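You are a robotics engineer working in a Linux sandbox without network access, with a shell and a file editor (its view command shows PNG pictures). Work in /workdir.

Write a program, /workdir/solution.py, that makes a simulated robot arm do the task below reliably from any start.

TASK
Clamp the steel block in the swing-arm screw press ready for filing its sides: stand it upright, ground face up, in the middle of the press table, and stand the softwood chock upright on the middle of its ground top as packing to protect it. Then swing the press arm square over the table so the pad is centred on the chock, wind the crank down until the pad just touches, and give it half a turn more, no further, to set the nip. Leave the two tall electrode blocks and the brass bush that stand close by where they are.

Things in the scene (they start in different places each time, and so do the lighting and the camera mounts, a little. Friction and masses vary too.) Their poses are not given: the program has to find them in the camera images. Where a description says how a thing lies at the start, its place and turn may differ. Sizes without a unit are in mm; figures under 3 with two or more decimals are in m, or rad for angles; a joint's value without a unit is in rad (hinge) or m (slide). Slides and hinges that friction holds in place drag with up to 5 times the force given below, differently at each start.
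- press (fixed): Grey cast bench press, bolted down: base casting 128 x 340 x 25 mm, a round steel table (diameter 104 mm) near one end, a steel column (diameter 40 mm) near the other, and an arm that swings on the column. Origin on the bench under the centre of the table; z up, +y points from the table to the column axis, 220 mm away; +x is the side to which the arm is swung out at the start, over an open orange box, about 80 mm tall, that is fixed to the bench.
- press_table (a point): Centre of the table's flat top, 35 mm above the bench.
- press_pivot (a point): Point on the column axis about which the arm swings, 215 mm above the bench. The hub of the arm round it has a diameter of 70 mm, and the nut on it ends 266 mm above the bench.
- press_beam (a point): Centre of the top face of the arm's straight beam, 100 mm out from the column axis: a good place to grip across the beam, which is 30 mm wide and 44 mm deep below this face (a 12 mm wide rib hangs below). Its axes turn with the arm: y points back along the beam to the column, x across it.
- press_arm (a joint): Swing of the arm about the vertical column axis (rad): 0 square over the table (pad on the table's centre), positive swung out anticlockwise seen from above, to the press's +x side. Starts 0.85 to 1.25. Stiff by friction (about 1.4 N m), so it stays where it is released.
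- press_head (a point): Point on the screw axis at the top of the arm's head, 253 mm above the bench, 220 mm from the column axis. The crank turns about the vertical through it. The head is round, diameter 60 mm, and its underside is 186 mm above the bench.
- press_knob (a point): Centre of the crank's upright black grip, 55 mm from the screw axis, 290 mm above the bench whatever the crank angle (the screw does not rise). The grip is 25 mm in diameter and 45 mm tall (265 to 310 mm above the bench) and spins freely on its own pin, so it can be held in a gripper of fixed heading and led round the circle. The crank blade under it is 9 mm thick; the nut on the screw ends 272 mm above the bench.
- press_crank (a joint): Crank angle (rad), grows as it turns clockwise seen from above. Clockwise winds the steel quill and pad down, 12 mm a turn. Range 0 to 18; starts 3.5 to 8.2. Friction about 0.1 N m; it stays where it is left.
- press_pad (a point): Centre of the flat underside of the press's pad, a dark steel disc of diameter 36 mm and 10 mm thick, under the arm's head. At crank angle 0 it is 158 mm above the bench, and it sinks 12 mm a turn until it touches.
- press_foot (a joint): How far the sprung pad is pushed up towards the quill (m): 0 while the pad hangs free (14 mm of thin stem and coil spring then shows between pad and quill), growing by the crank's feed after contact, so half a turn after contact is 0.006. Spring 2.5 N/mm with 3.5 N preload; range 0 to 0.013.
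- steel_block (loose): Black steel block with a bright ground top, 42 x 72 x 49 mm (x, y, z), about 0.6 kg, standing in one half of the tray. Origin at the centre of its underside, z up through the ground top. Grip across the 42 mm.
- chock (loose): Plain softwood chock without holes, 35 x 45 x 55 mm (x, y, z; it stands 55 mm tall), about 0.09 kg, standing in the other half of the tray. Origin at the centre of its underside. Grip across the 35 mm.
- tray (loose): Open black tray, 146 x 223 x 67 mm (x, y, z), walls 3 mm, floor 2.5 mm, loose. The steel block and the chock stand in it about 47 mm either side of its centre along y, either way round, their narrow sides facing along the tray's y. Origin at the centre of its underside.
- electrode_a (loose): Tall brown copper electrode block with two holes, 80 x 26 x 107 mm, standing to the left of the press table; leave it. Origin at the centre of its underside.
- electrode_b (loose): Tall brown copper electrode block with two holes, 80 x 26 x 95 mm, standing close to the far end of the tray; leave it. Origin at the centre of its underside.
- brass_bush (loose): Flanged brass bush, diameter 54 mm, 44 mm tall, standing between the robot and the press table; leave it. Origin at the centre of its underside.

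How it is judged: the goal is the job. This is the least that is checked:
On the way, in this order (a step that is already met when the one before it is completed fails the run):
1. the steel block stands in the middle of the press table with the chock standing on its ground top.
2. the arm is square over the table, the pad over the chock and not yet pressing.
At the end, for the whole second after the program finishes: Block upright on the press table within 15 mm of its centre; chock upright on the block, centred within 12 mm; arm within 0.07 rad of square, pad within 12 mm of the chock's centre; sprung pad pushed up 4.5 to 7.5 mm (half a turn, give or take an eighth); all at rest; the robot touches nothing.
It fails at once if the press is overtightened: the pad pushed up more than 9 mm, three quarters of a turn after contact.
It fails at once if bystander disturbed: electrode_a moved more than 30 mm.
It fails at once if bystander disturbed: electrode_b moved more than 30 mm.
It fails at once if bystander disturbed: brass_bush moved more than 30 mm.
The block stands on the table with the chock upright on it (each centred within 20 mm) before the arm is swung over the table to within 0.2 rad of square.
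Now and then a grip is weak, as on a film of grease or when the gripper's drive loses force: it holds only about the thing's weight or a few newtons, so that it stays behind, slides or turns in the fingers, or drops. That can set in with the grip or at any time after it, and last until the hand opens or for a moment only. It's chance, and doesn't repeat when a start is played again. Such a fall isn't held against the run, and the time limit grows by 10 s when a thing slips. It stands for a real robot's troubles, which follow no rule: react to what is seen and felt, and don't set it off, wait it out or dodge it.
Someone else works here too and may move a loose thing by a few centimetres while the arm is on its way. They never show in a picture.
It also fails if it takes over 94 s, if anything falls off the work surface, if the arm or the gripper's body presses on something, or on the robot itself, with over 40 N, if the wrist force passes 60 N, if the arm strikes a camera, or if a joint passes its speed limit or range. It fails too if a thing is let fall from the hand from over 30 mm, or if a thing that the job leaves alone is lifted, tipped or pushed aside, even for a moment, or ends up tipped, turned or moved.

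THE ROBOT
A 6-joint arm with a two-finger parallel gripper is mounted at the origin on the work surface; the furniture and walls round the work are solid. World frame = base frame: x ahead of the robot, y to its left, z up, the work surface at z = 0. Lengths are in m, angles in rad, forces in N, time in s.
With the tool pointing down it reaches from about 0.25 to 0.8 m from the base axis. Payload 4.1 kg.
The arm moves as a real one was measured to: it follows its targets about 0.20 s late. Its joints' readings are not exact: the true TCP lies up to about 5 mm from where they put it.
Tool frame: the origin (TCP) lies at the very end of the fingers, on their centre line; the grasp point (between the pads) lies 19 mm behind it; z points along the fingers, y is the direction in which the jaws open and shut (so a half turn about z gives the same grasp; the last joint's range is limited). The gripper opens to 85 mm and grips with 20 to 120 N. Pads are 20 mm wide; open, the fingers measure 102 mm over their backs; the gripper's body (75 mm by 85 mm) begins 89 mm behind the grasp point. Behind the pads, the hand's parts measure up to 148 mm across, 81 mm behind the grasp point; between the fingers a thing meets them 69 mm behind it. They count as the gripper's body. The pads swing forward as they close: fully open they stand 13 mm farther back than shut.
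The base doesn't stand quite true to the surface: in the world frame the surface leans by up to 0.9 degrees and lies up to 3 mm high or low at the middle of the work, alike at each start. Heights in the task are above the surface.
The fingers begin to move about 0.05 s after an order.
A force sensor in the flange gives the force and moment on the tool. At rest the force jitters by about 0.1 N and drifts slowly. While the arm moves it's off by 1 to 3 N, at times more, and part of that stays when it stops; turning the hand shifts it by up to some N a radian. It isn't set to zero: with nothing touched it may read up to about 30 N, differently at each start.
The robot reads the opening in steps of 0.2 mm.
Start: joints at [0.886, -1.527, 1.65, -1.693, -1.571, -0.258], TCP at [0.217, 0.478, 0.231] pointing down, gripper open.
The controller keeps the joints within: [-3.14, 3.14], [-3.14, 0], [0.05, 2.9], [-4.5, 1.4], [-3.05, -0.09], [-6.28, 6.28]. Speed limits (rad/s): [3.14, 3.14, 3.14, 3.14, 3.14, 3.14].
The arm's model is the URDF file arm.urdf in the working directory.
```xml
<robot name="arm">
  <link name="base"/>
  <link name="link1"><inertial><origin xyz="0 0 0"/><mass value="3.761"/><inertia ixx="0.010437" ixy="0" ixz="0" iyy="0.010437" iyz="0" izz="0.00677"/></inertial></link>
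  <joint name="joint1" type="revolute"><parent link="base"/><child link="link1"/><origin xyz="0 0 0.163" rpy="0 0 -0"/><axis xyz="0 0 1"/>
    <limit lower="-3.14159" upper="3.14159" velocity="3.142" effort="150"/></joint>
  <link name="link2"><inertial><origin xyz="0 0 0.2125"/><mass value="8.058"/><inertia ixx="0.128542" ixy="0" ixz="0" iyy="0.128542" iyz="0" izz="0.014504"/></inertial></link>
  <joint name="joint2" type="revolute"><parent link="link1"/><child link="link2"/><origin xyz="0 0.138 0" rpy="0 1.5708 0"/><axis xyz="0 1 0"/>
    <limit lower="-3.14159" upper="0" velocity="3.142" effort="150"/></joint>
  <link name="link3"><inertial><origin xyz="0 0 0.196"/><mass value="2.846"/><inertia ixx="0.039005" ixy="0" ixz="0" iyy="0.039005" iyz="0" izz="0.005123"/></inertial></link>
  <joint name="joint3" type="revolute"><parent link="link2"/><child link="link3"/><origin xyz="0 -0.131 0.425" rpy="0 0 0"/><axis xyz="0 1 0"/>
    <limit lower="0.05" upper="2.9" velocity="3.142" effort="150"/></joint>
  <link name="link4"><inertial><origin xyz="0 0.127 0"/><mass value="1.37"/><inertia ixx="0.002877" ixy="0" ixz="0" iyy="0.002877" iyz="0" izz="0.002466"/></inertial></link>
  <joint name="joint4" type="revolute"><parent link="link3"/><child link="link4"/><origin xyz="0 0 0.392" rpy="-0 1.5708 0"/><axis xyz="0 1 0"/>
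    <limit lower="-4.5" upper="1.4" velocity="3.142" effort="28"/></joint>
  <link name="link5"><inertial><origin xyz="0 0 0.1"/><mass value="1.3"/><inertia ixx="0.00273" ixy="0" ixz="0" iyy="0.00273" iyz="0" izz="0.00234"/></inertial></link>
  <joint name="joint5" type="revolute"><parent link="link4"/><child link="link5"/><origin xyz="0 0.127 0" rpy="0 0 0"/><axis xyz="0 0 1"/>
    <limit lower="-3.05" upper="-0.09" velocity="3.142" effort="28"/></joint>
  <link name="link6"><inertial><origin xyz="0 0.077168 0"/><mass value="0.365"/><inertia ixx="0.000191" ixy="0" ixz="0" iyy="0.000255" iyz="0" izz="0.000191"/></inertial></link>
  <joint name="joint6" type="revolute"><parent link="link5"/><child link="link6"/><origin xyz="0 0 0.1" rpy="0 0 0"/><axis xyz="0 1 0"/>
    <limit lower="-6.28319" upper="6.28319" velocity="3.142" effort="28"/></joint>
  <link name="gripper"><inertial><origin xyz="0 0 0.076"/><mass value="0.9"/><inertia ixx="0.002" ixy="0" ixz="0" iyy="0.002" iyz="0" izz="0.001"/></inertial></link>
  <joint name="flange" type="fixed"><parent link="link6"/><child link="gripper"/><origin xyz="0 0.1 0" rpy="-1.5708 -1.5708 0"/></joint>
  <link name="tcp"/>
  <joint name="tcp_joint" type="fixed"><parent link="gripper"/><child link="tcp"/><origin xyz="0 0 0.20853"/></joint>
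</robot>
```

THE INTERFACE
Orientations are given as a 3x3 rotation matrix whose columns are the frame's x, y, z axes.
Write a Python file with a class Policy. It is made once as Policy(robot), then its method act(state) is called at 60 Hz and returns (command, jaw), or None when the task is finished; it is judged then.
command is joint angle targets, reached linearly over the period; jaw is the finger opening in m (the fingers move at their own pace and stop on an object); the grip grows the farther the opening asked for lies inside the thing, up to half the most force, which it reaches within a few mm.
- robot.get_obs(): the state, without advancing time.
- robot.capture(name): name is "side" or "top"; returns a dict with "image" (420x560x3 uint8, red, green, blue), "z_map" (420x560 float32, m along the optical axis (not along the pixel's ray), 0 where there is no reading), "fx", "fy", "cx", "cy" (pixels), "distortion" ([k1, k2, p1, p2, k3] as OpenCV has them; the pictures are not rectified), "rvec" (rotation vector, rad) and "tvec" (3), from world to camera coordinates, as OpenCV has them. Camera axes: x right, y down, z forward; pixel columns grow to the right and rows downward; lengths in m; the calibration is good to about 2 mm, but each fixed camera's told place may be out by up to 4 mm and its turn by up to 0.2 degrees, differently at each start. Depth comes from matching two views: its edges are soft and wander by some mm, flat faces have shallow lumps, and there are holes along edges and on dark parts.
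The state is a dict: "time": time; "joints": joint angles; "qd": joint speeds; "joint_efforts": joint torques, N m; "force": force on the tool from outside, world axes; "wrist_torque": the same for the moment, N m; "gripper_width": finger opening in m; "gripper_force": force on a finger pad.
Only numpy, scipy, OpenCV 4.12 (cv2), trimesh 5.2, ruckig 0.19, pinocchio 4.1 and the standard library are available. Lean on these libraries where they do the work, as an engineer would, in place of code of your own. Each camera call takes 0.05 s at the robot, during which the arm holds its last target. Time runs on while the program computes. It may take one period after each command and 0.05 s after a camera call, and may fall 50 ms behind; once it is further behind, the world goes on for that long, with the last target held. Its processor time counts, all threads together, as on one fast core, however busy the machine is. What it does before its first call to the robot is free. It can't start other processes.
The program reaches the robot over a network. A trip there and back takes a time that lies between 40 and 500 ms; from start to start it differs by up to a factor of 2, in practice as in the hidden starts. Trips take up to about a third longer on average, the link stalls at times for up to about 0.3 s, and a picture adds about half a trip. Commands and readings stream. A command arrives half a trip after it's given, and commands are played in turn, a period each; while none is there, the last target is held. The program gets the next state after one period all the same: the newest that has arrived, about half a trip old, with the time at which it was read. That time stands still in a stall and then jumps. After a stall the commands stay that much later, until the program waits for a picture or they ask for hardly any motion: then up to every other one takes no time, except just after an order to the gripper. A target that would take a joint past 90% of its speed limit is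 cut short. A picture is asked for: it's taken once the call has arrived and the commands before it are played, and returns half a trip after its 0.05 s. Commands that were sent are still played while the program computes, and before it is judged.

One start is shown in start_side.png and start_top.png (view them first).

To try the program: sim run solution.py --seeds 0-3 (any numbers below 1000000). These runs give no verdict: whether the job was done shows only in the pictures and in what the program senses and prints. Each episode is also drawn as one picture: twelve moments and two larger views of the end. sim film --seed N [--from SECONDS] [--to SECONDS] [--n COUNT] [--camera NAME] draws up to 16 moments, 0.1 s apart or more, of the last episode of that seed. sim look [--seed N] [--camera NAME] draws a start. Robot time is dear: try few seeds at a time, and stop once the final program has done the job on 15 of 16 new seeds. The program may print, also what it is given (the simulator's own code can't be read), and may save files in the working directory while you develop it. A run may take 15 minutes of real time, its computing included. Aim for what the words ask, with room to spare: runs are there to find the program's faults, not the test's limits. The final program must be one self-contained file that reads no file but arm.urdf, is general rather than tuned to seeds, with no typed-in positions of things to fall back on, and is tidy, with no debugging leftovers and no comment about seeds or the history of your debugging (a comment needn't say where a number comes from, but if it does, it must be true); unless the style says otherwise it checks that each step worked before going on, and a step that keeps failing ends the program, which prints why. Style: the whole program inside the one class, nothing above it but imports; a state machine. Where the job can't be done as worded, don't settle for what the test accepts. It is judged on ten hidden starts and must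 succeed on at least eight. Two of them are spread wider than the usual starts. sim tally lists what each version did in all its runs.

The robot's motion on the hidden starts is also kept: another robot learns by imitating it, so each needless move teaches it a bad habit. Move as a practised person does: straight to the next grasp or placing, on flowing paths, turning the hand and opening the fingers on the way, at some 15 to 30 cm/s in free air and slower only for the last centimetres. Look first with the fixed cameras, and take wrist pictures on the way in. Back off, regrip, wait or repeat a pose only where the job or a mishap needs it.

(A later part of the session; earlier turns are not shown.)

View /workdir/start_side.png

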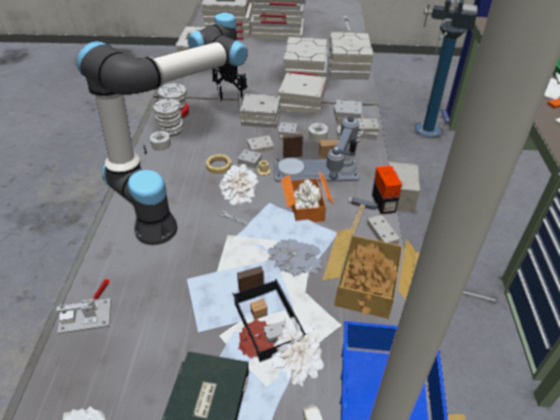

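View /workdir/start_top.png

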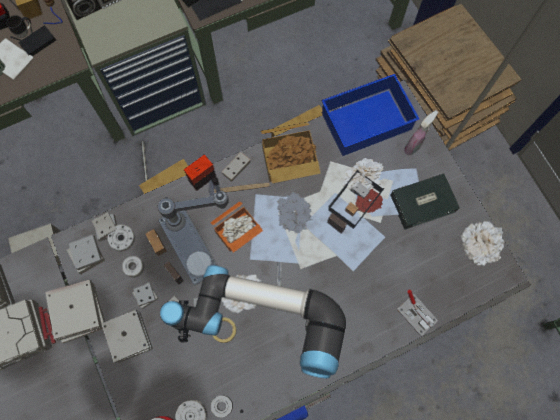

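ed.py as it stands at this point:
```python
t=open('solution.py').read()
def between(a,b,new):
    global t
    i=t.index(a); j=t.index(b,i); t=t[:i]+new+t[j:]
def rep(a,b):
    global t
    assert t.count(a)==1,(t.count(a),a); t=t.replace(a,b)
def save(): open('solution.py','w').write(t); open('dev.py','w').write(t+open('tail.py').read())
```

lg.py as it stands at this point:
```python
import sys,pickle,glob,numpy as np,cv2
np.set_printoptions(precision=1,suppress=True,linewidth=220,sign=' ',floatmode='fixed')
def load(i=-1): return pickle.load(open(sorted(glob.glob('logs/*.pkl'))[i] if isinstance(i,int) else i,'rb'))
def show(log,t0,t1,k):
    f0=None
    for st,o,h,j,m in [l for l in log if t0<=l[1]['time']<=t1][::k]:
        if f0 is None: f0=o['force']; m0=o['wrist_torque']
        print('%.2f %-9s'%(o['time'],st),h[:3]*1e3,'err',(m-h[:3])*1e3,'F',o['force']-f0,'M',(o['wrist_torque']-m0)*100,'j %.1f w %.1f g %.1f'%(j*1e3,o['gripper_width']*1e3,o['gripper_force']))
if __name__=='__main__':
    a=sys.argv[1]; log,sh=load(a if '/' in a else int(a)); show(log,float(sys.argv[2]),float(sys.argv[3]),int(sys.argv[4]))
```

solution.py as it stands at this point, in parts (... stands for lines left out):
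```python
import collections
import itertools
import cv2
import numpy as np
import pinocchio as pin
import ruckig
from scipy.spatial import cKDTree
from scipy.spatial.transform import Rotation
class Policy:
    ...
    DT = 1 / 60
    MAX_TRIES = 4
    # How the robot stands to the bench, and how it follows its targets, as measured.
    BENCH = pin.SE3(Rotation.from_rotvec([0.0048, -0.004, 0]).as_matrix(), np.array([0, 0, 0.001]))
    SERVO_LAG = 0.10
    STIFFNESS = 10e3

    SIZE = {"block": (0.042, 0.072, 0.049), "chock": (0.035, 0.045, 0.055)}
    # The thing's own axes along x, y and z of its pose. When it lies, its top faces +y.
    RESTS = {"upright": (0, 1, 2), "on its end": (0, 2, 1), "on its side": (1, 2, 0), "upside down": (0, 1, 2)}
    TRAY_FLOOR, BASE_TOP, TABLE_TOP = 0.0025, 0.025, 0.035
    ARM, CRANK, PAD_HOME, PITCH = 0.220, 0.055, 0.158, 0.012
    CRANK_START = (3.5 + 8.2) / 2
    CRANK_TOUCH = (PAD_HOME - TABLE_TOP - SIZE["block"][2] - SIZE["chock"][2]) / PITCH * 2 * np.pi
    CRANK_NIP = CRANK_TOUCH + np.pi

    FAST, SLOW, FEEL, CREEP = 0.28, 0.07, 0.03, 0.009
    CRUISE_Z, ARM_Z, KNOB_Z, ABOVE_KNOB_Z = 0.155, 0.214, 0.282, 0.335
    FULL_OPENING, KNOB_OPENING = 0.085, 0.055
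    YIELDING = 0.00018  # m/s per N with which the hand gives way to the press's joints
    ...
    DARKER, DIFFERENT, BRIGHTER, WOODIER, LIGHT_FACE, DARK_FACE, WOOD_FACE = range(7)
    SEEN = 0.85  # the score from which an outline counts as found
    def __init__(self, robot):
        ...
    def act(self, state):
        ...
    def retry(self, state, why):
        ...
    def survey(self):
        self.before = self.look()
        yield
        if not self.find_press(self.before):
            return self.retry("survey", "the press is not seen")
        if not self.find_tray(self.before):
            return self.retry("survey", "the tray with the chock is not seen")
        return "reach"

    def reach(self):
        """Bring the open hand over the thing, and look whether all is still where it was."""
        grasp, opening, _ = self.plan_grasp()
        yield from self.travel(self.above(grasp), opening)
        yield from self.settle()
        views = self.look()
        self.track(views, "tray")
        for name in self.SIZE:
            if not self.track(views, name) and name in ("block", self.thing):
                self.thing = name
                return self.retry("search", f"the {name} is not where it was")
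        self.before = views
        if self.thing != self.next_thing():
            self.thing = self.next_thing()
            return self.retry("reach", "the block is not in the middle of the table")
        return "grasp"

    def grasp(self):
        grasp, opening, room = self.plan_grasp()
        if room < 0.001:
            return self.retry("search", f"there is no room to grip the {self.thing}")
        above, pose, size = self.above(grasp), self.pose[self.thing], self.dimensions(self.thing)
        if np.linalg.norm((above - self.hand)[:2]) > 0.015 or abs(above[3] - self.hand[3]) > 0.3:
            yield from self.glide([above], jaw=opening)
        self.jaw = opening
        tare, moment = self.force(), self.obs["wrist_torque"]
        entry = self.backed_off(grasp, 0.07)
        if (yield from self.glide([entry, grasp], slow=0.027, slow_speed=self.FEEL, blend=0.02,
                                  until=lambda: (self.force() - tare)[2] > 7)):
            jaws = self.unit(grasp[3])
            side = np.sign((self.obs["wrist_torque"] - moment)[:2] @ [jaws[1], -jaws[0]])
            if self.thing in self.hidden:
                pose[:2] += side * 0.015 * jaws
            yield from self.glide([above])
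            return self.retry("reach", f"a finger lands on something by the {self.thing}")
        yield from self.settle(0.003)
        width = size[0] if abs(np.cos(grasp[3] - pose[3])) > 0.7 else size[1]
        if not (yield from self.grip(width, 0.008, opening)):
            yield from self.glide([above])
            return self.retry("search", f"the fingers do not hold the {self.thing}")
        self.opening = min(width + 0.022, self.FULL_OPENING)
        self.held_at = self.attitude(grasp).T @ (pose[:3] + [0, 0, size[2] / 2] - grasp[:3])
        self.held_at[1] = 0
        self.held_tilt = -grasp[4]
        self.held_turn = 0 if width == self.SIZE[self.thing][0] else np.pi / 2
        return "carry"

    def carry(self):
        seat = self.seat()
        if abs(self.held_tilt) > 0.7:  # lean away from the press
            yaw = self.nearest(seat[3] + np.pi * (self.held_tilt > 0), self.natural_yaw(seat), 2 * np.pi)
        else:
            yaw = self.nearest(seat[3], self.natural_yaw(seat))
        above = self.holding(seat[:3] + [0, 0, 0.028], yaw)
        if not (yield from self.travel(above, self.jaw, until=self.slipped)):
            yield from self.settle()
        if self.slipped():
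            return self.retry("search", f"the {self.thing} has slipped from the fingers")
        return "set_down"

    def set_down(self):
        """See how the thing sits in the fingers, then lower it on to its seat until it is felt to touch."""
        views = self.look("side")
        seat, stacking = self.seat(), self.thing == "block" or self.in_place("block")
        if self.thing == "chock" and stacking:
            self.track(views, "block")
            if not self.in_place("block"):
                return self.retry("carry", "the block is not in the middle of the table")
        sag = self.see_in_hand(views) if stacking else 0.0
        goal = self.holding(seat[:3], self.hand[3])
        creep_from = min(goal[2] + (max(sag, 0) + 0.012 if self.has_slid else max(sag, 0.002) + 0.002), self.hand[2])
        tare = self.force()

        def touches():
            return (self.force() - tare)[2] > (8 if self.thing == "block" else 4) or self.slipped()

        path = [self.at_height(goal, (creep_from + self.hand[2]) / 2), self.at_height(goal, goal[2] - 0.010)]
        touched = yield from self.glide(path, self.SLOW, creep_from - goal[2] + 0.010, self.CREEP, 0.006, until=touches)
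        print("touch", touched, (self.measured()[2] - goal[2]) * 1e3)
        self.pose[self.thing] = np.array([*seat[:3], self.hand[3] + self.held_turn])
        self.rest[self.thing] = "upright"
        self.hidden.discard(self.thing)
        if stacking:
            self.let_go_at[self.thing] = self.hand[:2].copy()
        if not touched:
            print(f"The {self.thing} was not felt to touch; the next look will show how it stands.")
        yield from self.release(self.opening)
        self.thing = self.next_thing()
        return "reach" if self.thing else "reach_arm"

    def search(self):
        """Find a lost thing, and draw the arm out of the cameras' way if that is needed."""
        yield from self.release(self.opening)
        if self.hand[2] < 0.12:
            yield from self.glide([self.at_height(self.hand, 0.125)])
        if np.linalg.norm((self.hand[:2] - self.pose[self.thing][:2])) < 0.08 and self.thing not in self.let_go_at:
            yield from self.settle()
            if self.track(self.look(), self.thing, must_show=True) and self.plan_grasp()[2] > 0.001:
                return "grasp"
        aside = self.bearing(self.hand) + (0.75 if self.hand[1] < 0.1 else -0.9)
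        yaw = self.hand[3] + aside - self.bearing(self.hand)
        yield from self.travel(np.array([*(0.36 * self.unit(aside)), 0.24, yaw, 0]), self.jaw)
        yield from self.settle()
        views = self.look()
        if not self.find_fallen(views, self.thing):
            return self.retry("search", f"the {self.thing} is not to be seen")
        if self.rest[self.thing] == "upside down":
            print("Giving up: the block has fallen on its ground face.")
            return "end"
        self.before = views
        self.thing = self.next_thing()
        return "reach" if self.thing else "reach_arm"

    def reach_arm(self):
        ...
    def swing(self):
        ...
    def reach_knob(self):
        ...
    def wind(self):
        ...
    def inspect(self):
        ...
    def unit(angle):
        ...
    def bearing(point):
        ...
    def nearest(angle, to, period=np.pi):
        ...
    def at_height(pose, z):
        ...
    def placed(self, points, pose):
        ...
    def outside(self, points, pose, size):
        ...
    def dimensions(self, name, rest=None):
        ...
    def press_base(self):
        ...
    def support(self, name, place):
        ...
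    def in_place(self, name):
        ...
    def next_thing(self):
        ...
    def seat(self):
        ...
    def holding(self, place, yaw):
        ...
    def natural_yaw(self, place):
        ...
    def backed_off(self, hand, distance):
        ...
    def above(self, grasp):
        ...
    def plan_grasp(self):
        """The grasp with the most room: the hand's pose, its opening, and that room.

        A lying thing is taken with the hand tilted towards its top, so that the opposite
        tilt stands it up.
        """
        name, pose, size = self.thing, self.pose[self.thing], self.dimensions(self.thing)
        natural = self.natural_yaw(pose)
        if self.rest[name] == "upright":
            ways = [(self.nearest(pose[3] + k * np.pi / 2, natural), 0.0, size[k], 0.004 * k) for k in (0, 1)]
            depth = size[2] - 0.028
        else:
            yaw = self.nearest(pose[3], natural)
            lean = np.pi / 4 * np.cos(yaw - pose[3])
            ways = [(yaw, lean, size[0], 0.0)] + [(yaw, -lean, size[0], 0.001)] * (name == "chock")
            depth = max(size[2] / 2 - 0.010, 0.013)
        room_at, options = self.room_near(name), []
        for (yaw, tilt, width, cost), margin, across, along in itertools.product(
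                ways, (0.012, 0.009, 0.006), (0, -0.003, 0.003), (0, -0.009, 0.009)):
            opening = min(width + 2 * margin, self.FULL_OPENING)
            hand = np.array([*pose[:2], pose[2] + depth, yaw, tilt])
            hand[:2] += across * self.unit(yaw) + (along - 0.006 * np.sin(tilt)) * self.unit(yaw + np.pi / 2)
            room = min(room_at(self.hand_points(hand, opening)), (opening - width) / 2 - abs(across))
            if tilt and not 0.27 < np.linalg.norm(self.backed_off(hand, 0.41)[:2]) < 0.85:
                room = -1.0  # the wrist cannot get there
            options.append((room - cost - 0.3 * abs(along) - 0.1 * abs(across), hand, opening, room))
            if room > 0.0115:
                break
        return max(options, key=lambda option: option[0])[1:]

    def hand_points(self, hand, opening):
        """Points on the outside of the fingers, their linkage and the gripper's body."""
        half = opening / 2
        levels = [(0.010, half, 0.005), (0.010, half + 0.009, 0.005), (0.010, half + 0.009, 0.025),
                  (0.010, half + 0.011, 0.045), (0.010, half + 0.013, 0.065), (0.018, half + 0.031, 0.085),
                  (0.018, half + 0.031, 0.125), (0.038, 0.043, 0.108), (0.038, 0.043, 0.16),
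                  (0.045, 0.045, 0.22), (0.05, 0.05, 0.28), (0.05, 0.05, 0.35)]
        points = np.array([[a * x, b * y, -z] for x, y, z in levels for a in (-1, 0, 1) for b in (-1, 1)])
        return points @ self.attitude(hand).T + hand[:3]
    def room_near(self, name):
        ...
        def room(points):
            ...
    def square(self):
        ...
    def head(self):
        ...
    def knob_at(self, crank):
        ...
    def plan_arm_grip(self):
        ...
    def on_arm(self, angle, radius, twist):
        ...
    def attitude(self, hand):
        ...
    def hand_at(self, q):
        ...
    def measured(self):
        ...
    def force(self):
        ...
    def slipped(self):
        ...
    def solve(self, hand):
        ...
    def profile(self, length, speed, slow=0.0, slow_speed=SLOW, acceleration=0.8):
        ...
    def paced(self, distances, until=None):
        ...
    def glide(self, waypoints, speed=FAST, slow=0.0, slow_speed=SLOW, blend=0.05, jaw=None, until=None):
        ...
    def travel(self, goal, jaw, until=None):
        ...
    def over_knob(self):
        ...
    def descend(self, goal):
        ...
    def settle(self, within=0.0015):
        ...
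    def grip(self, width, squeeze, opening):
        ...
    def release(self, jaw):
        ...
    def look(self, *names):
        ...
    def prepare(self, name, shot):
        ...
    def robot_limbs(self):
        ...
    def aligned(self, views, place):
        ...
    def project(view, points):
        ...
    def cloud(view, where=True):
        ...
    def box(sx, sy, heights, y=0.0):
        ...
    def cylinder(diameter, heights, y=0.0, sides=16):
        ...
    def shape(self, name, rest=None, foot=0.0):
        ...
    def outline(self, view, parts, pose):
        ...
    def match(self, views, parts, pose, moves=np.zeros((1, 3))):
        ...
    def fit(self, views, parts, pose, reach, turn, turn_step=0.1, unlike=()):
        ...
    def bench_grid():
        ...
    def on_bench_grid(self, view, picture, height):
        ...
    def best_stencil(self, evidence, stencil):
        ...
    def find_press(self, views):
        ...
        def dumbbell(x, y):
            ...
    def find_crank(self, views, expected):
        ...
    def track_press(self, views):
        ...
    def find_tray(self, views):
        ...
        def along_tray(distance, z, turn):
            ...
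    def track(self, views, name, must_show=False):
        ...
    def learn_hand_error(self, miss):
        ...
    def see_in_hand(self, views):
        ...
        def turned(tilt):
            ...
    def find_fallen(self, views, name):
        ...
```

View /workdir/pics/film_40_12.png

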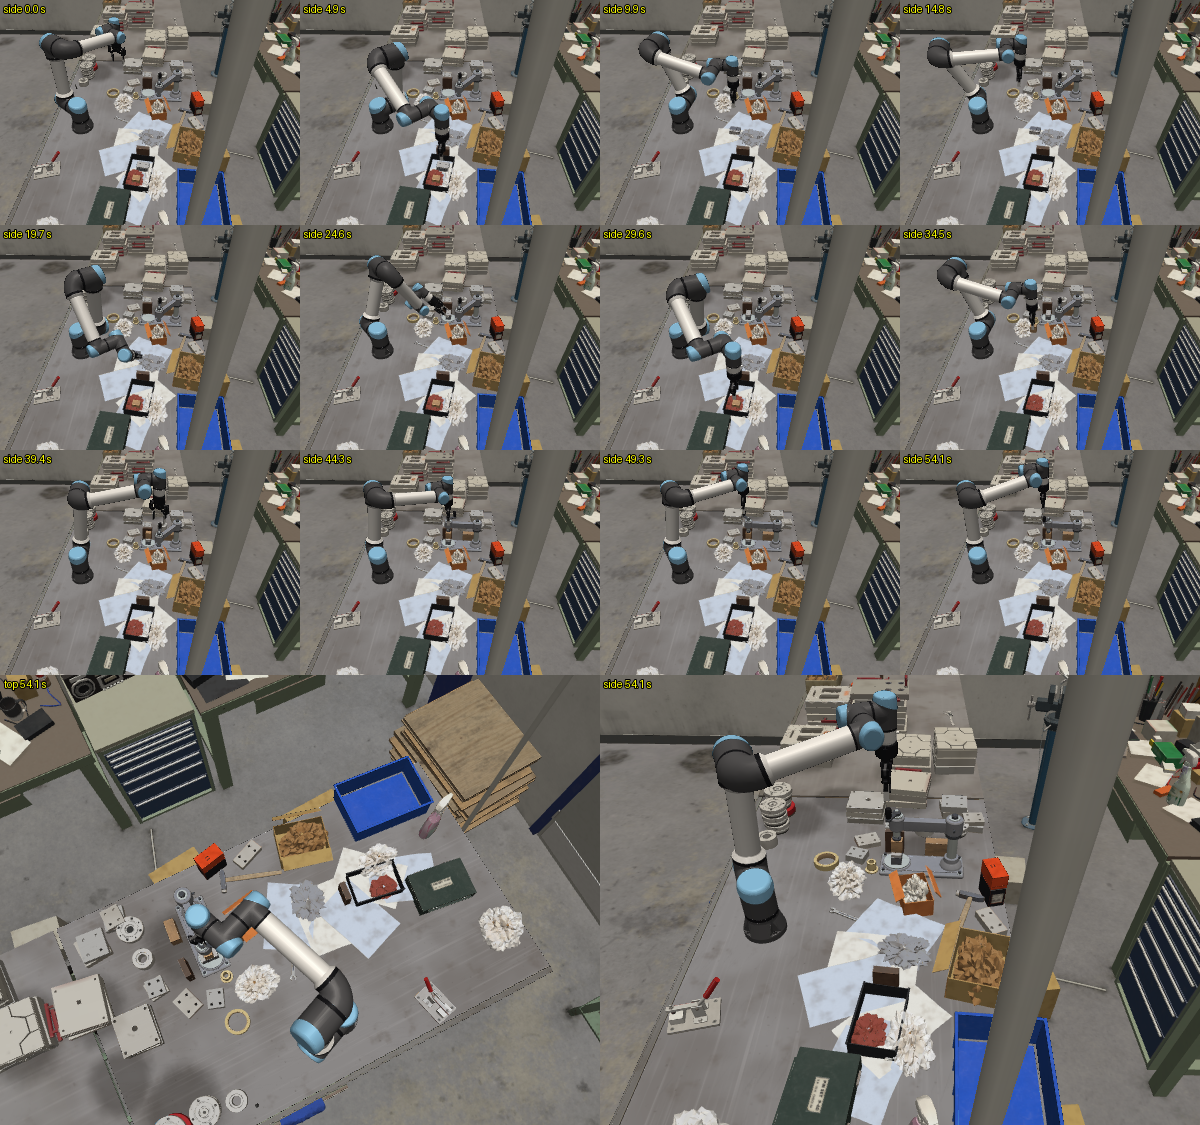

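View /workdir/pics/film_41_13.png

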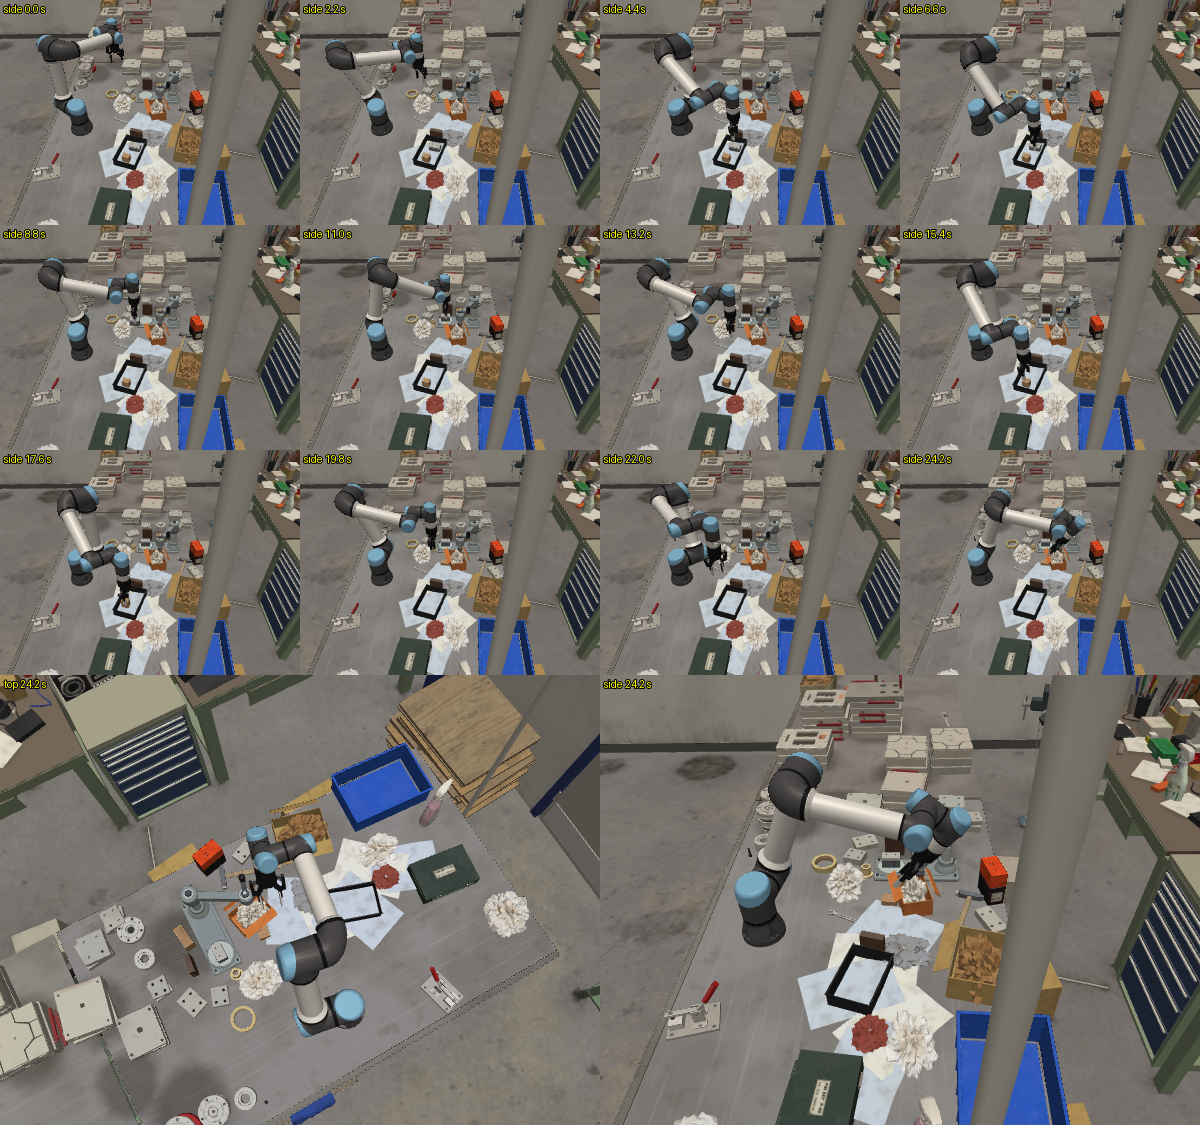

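```bash
cd /workdir; cat > e3.py <<'E'
from ed import *
rep("""        grasp, opening, _ = self.plan_grasp()
        yield from self.travel(self.above(grasp), opening)
""","""        plan = self.plan_grasp()
        if plan is None:
            return self.retry("search", f"there is no room to grip the {self.thing}")
        yield from self.travel(self.backed_off(plan["hand"], 0.10), plan["opening"])
""")
between("    def grasp(self)","    def carry",'''    def grasp(self):
        plan = self.plan_grasp()
        if plan is None:
            return self.retry("search", f"there is no room to grip the {self.thing}")
        grasp, pose = plan["hand"], self.pose[self.thing]
        above = self.backed_off(grasp, 0.10)
        if np.linalg.norm((above - self.hand)[:2]) > 0.015 or abs(above - self.hand)[3:].max() > 0.3:
            yield from self.glide([above], jaw=plan["opening"])
        self.jaw = self.opening = plan["opening"]
        tare, moment = self.force(), self.obs["wrist_torque"]
        slow = 0.027 if plan["room"] > 0.006 else 0.07
        if (yield from self.glide([self.backed_off(grasp, 0.07), grasp], slow=slow, slow_speed=self.FEEL, blend=0.02,
                                  until=lambda: np.linalg.norm(self.force() - tare) > 8)):
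            if self.thing in self.hidden:  # it lies towards the finger that touched it
                jaws = self.unit(grasp[3])
                pose[:2] += 0.015 * jaws * np.sign((self.obs["wrist_torque"] - moment)[:2] @ [jaws[1], -jaws[0]])
            yield from self.glide([above])
            return self.retry("reach", f"a finger lands on something by the {self.thing}")
        yield from self.settle(0.003)
        if not (yield from self.grip(plan["width"], 0.008, plan["opening"])):
            return self.retry("search", f"the fingers do not hold the {self.thing}")
        centre = pose[:3] + [0, 0, self.dimensions(self.thing)[2] / 2]
        self.held = {"at": self.attitude(grasp).T @ (centre - grasp[:3]) * [1, 0, 1],
                     "tilt": -grasp[4], "turn": plan["turn"], "rest": plan["rest"]}
        if plan["rest"] != "upright":
            self.layby = self.find_open_bench()
        return "carry"

''')
between("        if abs(self.held_tilt) > 0.7","        above = self.holding","""        if self.held["rest"] != "upright":
            yaw = self.nearest(seat[3] - self.held["turn"], self.natural_yaw(seat), 2 * np.pi)
        elif abs(self.held["tilt"]) > 0.75:  # lean away from the press
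            yaw = self.nearest(seat[3] + np.pi * (self.held["tilt"] > 0), self.natural_yaw(seat), 2 * np.pi)
        else:
            yaw = self.nearest(seat[3], self.natural_yaw(seat))
""")
rep("""        seat, stacking = self.seat(), self.thing == "block" or self.in_place("block")
""","""        seat = self.seat()
        stacking = seat[2] >= self.TABLE_TOP
""")
rep("""self.hand[3] + self.held_turn])
        self.rest[self.thing] = "upright\"""","""self.hand[3] + self.held["turn"]])
        self.rest[self.thing] = self.held["rest"]""")
rep("if stacking else 0.0","if stacking else 0.005")
rep(" and self.plan_grasp()[2] > 0.001:"," and self.plan_grasp():")
rep("""        if self.rest[self.thing] == "upside down":
            print("Giving up: the block has fallen on its ground face.")
            return "end"
""","")
rep("""        yield from self.glide([self.at_height(self.hand, self.ABOVE_KNOB_Z), above], blend=0.07, jaw=opening)""",
"""        up = np.array([*self.hand[:2], self.ABOVE_KNOB_Z, self.hand[3], 0])
        yield from self.glide([up, above], blend=0.07, jaw=opening)""")
rep("""is not in place.\"\"\"
        if self.thing == "block":""","""is not in place.\"\"\"
        if self.held["rest"] != "upright":
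            return self.layby
        if self.thing == "block":""")
between("    def holding","    def natural_yaw",'''    def holding(self, place, yaw):
        """The hand's pose that rests the held thing at the place."""
        height = self.dimensions(self.thing, self.held["rest"])[2]
        hand = np.array([*(place[:2] - self.hand_error), place[2] + height / 2, yaw, self.held["tilt"]])
        hand[:3] -= self.attitude(hand) @ self.held["at"]
        return hand

''')
between("    def above(self","    def hand_points",'''    def plan_grasp(self):
        """The grasp with the most room, or None if there is none.

        A fallen thing is taken with the hand tilted, so that the opposite tilt gives it a
        quarter turn towards upright. Where there is no room for that, it is taken from above
        and moved to the open bench first. "rest" is how it will be put down, and "turn" its
        yaw less the hand's.
        """
        name, pose, size = self.thing, self.pose[self.thing], self.dimensions(self.thing)
        rest, natural = self.rest[name], self.natural_yaw(pose)
        ways = []
        for axis in (0, 1):
            yaw = self.nearest(pose[3] + axis * np.pi / 2, natural)
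            ways.append((yaw, 0.0, size[axis], rest, pose[3] - yaw, 0.004 * axis + 0.008 * (rest != "upright")))
        yaw = ways[0][0]
        for lean in (-1, 1):
            towards_top = lean * np.cos(yaw - pose[3]) > 0
            if rest == "upside down":
                ways.append((yaw, lean * np.pi / 4, size[0], "on its end", np.pi * (lean < 0), 0.0))
            elif rest != "upright" and (towards_top or name == "chock"):
                ways.append((yaw, lean * np.pi / 4, size[0], "upright", np.pi / 2 * (rest == "on its side"), 0.0))
        room_at, plans = self.room_near(name), []
        for (yaw, tilt, width, then, turn, cost), margin, across, along in itertools.product(
                ways, (0.012, 0.009, 0.006), (0, -0.003, 0.003), (0, -0.009, 0.009)):
            height = max(size[2] / 2 - 0.010 if tilt else size[2] - 0.028, 0.013)
            hand = np.array([*pose[:2], pose[2] + height, yaw, tilt])
            hand[:2] += across * self.unit(yaw) + (along - 0.006 * np.sin(tilt)) * self.unit(yaw + np.pi / 2)
            opening = min(width + 2 * margin, self.FULL_OPENING)
            room = min(room_at(self.hand_points(hand, opening)), (opening - width) / 2 - abs(across))
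            wrist_reach = np.linalg.norm(self.backed_off(hand, 0.41)[:2])
            if room > (0.003 if tilt else -0.002) and 0.25 < wrist_reach < 0.85:
                merit = room - cost - 0.3 * abs(along) - 0.1 * abs(across)
                plans.append({"merit": merit, "hand": hand, "opening": opening, "width": width, "room": room,
                              "rest": then, "turn": turn})
                if merit > 0.0115:
                    break
        return max(plans, key=lambda plan: plan["merit"], default=None)

''')
rep("""                  (np.r_[self.head(), 0, 0], (0.13, 0.13), 0.31), (self.pose[other], size, self.pose[other][2] + size[2])]""",
"""                  (np.r_[self.head(), 0, 0], (0.064, 0.064), 0.275), (np.r_[self.knob_at(self.crank), 0, 0], (0.03, 0.03), 0.315),
                  (self.pose[other], size, self.pose[other][2] + size[2])]""")
rep("""        start = self.at_height(self.hand, max(self.hand[2], self.CRUISE_Z))
        end = self.at_height(goal, max(goal[2], self.CRUISE_Z))
""","""        start, end = (np.array([*pose[:2], max(pose[2], self.CRUISE_Z), pose[3], 0]) for pose in (self.hand, goal))
""")
rep("and until is None and self.hand[2] > 0.1:","and until is None and self.hand[2] > 0.1 and not goal[4]:")
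rep("attitude @ self.held_at - half","attitude @ self.held[\"at\"] - half")
rep("[self.held_turn, tilt]","[self.held[\"turn\"], tilt]")
rep("self.held_at += ","self.held[\"at\"] += ")
rep("self.held_tilt -= tilt","self.held[\"tilt\"] -= tilt")
t=open('solution.py').read() if 0 else None
import ed
ed.t+='''
    def find_open_bench(self):
        """A pose in easy reach, far from everything, in which a lying thing's top faces away from the press."""
        points = self.cloud(self.before["side"])
        points = points[(points[:, 2] > 0.025) & (points[:, 2] < 0.14)]
        x, y = (grid[::4, ::4].ravel() for grid in self.bench_grid())
        easy = (abs(np.hypot(x, y) - 0.41) < 0.06) & (np.arctan2(y, x) > -0.7) & (np.arctan2(y, x) < self.bearing(self.table))
        places = np.column_stack([x, y])[easy]
        place = places[cKDTree(points[:, :2]).query(places)[0].argmax()]
        return np.array([*place, 0, self.bearing(place) + np.pi])
'''
save()
E
python3 e3.py; cat > rp.py <<'E'
# replay a log's pictures: survey, then the search pictures
from lg import *
from solution import Policy
np.set_printoptions(precision=3)
log,sh=load(sys.argv[1]); p=Policy(None)
def at(t):
    p.obs=[l for l in log if l[1]['time']<=t][-1][1]; p.q=p.obs['joints']; p.hand=p.hand_at(p.q)
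    return {s[2]:p.prepare(s[2],{**s[3],'z_map':s[3]['z_map'].astype(np.float32)}) for s in sh if s[0]==t}
p.before=at(0); p.find_press(p.before); p.find_tray(p.before); print(p.find_open_bench())
p.before=at([s[0] for s in sh if s[1]=='reach'][0]); p.thing='block'
v=at([s[0] for s in sh if s[1]=='search'][0]); print(p.find_fallen(v,'block'),p.plan_grasp()); p.before=v; print(p.find_open_bench())
p.thing='chock'; p.pose['chock']=np.array([0.451,0.145,0,-1.689]); p.rest['chock']='on its side'; print(p.plan_grasp())
c=p.clutter.data; c=c[np.hypot(c[:,0]-.45,c[:,1]-.145)<.06]; print(c[:: max(1,len(c)//25)])
E
python3 rp.py logs/1799219126_2194.pkl | grep -v fallen; ls logs | tail -3
```

```text
press [ 0.461  0.368] [-1.621  0.939  4.118] [ 1.840  1.560  2.000  1.420] 0.22014386566379698
tray [ 0.430 -0.401  0.000  2.983] [ 2.660  2.120  1.510 -0.100  0.240  1.450] [  9.500  48.300  91.900] [ -9.600 -53.300  90.600] set()
[ 0.380  0.270  0.000  3.759]
True {'merit': np.float64(0.006500000000000006), 'hand': array([ 0.379, -0.048,  0.013, -3.283,  0.785]), 'opening': 0.085, 'width': np.float64(0.072), 'room': np.float64(0.006500000000000006), 'rest': 'upright', 'turn': 1.5707963267948966}
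[ 0.400  0.170  0.000  3.543]
{'merit': np.float64(0.006300000000000002), 'hand': array([ 0.464,  0.143,  0.013, -1.689, -0.785]), 'opening': np.float64(0.063), 'width': np.float64(0.045), 'room': np.float64(0.009000000000000001), 'rest': 'upright', 'turn': 1.5707963267948966}
[[ 0.452  0.201  0.101]
 [ 0.460  0.184  0.111]
 [ 0.464  0.181  0.108]
 [ 0.464  0.171  0.112]
 [ 0.457  0.165  0.112]
 [ 0.449  0.171  0.102]
 [ 0.482  0.195  0.083]
 [ 0.469  0.151  0.114]
 [ 0.461  0.155  0.106]
 [ 0.449  0.171  0.088]
 [ 0.476  0.146  0.110]
 [ 0.469  0.135  0.114]
 [ 0.458  0.141  0.104]
 [ 0.449  0.169  0.075]
 [ 0.476  0.127  0.111]
 [ 0.469  0.127  0.107]
 [ 0.458  0.138  0.092]
 [ 0.484  0.128  0.101]
 [ 0.473  0.116  0.106]
 [ 0.462  0.123  0.095]
 [ 0.449  0.169  0.050]
 [ 0.477  0.104  0.107]
 [ 0.466  0.101  0.105]
 [ 0.454  0.141  0.065]
 [ 0.488  0.104  0.098]
 [ 0.458  0.130  0.064]
 [ 0.458  0.126  0.058]
 [ 0.467  0.089  0.072]]
1799218848_2045.pkl
1799218885_2060.pkl
1799219126_2194.pkl
```

```bash
cd /workdir; cat > e4.py <<'E'
from ed import *
rep("""        points = self.cloud(self.before["side"])
        points = points[(points[:, 2] > 0.025) & (points[:, 2] < 0.14)]
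""","""        points = self.cloud(self.first_views["side"])
        points = points[(points[:, 2] > 0.04) & (points[:, 2] < 0.14)]
""")
rep("""        easy = (abs(np.hypot(x, y) - 0.41) < 0.06) & (np.arctan2(y, x) > -0.7) & (np.arctan2(y, x) < self.bearing(self.table))
""","""        short_of_press = self.bearing(self.table) - np.arctan2(y, x)
        easy = (abs(np.hypot(x, y) - 0.41) < 0.05) & (short_of_press > 0.4) & (short_of_press < 1.0)
""")
rep("        self.before = self.look()\n","        self.first_views = self.before = self.look()\n")
rep("0.25 < wrist_reach","0.30 < wrist_reach")
save()
E
python3 e4.py; sed -i 's/p.before=at(0);/p.before=p.first_views=at(0);/; $d' rp.py; python3 rp.py logs/1799219126_2194.pkl | grep -v fallen
mk(){ (cat solution.py tail.py; echo "THING='$1'; WHERE=$2"; cat inj.py) > inj_$1.py; }; mk block 0.08; mk chock 0.0;  sim run inj_block.py --seeds 14-15 > r1.txt & sim run inj_chock.py --seeds 13,16 > r2.txt; wait; cat r1.txt r2.txt | grep -v False$
```

```text
press [ 0.461  0.368] [-1.621  0.939  4.118] [ 1.840  1.560  2.000  1.420] 0.22014386566379698
tray [ 0.430 -0.401  0.000  2.983] [ 2.660  2.120  1.510 -0.100  0.240  1.450] [  9.500  48.300  91.900] [ -9.600 -53.300  90.600] set()
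[ 0.360  0.050  0.000  3.280]
True {'merit': np.float64(0.006500000000000006), 'hand': array([ 0.379, -0.048,  0.013, -3.283,  0.785]), 'opening': 0.085, 'width': np.float64(0.072), 'room': np.float64(0.006500000000000006), 'rest': 'upright', 'turn': 1.5707963267948966}
[ 0.360  0.050  0.000  3.280]
{'merit': np.float64(-0.006408252567758736), 'hand': array([ 0.451,  0.145,  0.013, -1.689,  0.000]), 'opening': np.float64(0.069), 'width': np.float64(0.045), 'room': np.float64(0.0015917474322412637), 'rest': 'on its side', 'turn': np.float64(0.0)}
seed 14: ran (59.44 s, 3.14 s of it while the program computed)
  peaks (forces smoothed over 0.04 s; joint_speed as a share of its limit): {'wrist_N': 16.56, 'joint_speed': 0.77}
  printed:
    LOG /workdir/logs/1799219490_2304.pkl
    0.00 survey
    press [0.477 0.353] [-1.406  1.156  7.858] [1.78 1.55 1.61 1.42] 0.2203152061817578
    tray [ 0.424 -0.3    0.     2.133] [2.7  2.07 1.83 0.11 0.48 1.47] [-3.7 44.  89.4] [  0.5 -51.   86.2] set()
    0.37 reach
    track tray 2.27 2.26
    track block 1.31 1.31
    track chock 1.68 1.65
    4.89 grasp
    7.22 carry
    INJECT 9.2083
    Trying again: the block has slipped from the fingers.
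    9.66 search
      fallen? [ 0.5   -0.312  0.003  2.422] on its end 0.44 True
      fallen? [ 0.496 -0.33   0.003  0.889] on its side 0.96 True
      fallen? [0.423 0.156 0.    1.8  ] on its end 1.81 True
      fallen? [0.424 0.17  0.    1.756] on its side 1.22 True
      fallen? [0.43  0.168 0.    0.156] upside down 1.25 True
    11.89 reach
    track tray 2.39 2.23
    track block 1.58 1.6
    track chock 1.84 1.68
    16.43 grasp
    18.79 carry
    20.96 set_down
    touch True 4.318914731340627
    23.19 reach
    track tray 2.33 2.33
    track block 2.04 0.02
    track chock 1.64 1.64
    24.77 grasp
    27.13 carry
    30.55 set_down
    touch True -5.09404946073605
    32.57 reach
    track tray 2.39 2.29
    placed block [ 0.978 -1.551] 1.282127022743225 vs hand [-8.813 -1.809]
    track chock 1.65 1.64
    36.32 grasp
    38.68 carry
    track block 1.24 1.3
    in hand [-2.419 -3.747  0.     0.   ] 1.4814587831497192 0.0 True
    42.20 set_down
    touch True 5.041283118311258
    44.14 reach_arm
    track press [ 1.152 -0.004  1.506 -0.002]
    placed chock [1.9   0.493] 1.8849776983261108 vs hand [-1.677  1.553]
    arm grip 0.168 0.0 0.03
    46.42 swing
    swing give [-2.208  0.5  ] 8.985765346061926 1.5096085781384037
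    50.83 reach_knob
    track press [0.018 0.018 1.454 0.028]
    52.19 wind
    wind give [0.004 0.357]
    56.91 inspect
    track press [ 0.014  0.014  1.39  -0.022]
    packing [1.998 0.416] [0.392 0.079 0.    0.   ] 0.9426923990249634
    Clamped: arm -0.000 rad from square, crank 0.50 turn past touching.
    57.74 end
seed 15: ran (35.91 s, 4.25 s of it while the program computed)
  peaks (forces smoothed over 0.04 s; joint_speed as a share of its limit): {'wrist_N': 12.0, 'joint_speed': 0.46}
  printed:
    LOG /workdir/logs/1799219490_2307.pkl
    0.00 survey
    press [0.485 0.349] [-1.666  0.965  5.168] [1.9  1.43 1.95 1.24] 0.21914393994017167
    tray [ 0.355 -0.337  0.     1.112] [ 2.25  1.86  1.43 -0.03  0.62  1.47] [-2.5 43.4 95.1] [  1.  -52.3  93.2] set()
    0.38 reach
    track tray 2.01 2.0
    track block 1.3 1.31
    track chock 1.46 1.44
    5.43 grasp
    7.84 carry
    INJECT 10.225
    Trying again: the block has slipped from the fingers.
    10.68 search
      fallen? [ 0.389  0.194  0.    -2.178] on its end 0.82 True
      fallen? [ 0.386  0.206  0.    -0.622] on its side 1.26 True
      fallen? [0.383 0.197 0.    0.933] upside down 1.41 True
      fallen? [ 0.402 -0.405  0.003 -0.844] upside down 0.98 True
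      fallen? [0.38  0.204 0.    0.844] upright 0.64 True
      fallen? [0.371 0.208 0.    1.   ] on its end 0.92 True
      fallen? [ 0.382  0.201  0.    -0.644] on its side 1.31 True
      fallen? [0.381 0.199 0.    0.933] upside down 1.46 True
    12.78 reach
    track tray 2.06 1.81
    track block 1.51 1.48
    track chock 1.44 1.54
    18.81 grasp
    Trying again: the fingers do not hold the block.
    21.37 search
    track block 1.55 1.51
    22.33 grasp
    Trying again: the fingers do not hold the block.
    25.73 search
    track block 1.51 1.51
    26.69 grasp
    Trying again: the fingers do not hold the block.
    30.13 search
    track block 1.54 1.51
    31.10 grasp
    Giving up: the fingers do not hold the block.
    34.55 end
seed 14 drawn, picture: /workdir/pics/film_45_14.png
seed 15 drawn, picture: /workdir/pics/film_45_15.png
2 run
seed 13: stopped at 24.92 s: the arm or the gripper's body pressed on something with over 40 N (gripper body/arm wrist3 on press_arm c6) (24.92 s, 1.69 s of it while the program computed)
  peaks (forces smoothed over 0.04 s; joint_speed as a share of its limit): {'wrist_N': 54.16, 'joint_speed': 0.43}
  printed:
    LOG /workdir/logs/1799219490_2299.pkl
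    0.00 survey
    press [0.451 0.341] [-1.59   1.072  6.098] [1.8  1.58 1.78 1.39] 0.2206732842937031
    tray [ 0.369 -0.244  0.     2.823] [ 2.67  2.44  1.5  -0.07  0.63  1.49] [10.  49.7 88.7] [ -9.4 -52.6  93.8] set()
    0.36 reach
    track tray 2.52 2.54
    track block 1.53 1.51
    track chock 1.41 1.4
    4.35 grasp
    6.74 carry
    9.88 set_down
    touch True 0.3857113286593397
    11.32 reach
    track tray 2.54 2.52
    placed block [0.794 5.275] 1.255971908569336 vs hand [1.533 7.261]
    track chock 1.38 1.38
    14.56 grasp
    17.07 carry
    INJECT 18.7333
    Trying again: the chock has slipped from the fingers.
    19.22 search
      fallen? [0.448 0.148 0.    1.489] upright 0.76 True
      fallen? [ 0.45   0.147  0.    -1.622] on its end 0.94 True
      fallen? [0.45  0.148 0.    1.556] on its side 1.17 True
    21.30 reach
seed 16: ran (47.43 s, 2.14 s of it while the program computed)
  peaks (forces smoothed over 0.04 s; joint_speed as a share of its limit): {'wrist_N': 18.18, 'joint_speed': 0.44}
  printed:
    LOG /workdir/logs/1799219490_2300.pkl
    0.00 survey
    press [0.478 0.334] [-1.566  1.176  4.198] [1.84 1.55 1.82 1.5 ] 0.219769353990815
    tray [ 0.366 -0.288  0.     2.535] [ 2.67  2.28  1.54 -0.05  0.53  1.52] [ 7.6 48.3 90.6] [ 10.4 -50.4  91.9] set()
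    0.31 reach
    track tray 2.28 2.31
    track block 1.54 1.54
    track chock 1.38 1.37
    4.53 grasp
    6.90 carry
    10.13 set_down
    touch True 0.2938027226357595
    11.55 reach
    track tray 2.44 2.31
    placed block [1.694 1.308] 1.365005612373352 vs hand [-3.597 -0.567]
    track chock 1.39 1.38
    14.88 grasp
    17.30 carry
    INJECT 19.1167
    Trying again: the chock has slipped from the fingers.
    19.53 search
      fallen? [ 0.435  0.081  0.    -1.422] upright 1.46 True
      fallen? [ 0.434  0.082  0.    -1.378] on its end 1.1 True
      fallen? [0.437 0.089 0.    0.156] on its side 1.16 True
      fallen? [0.435 0.103 0.    0.089] on its side 0.64 True
    21.42 reach
    track tray 2.48 2.48
    track block 1.33 1.33
    track chock 1.37 1.35
    24.48 grasp
    26.79 carry
    track block 1.43 1.12
    28.69 set_down
    touch True 0.12793903979009535
    30.07 reach_arm
    track press [ 1.176  0.     1.514 -0.002]
    placed chock [ 1.128 -2.016] 1.7363523244857788 vs hand [ 0.585 -3.436]
    arm grip 0.22 0.02318530717961864 0.06
    32.48 swing
    swing give [2.635 1.461] 1.0062055691844434 0.22136522522057756
    37.22 reach_knob
    track press [ 0.03   0.024  1.315 -0.002]
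    38.55 wind
    wind give [0.023 0.214]
    44.93 inspect
    track press [ 0.02   0.014  1.389 -0.032]
    packing [3.247 0.38 ] [1.898 1.182 0.    0.   ] 0.8736105561256409
    Clamped: arm +0.006 rad from square, crank 0.50 turn past touching.
    45.78 end
seed 13 drawn, picture: /workdir/pics/film_43_13.png
seed 16 drawn, picture: /workdir/pics/film_43_16.png
2 run
```

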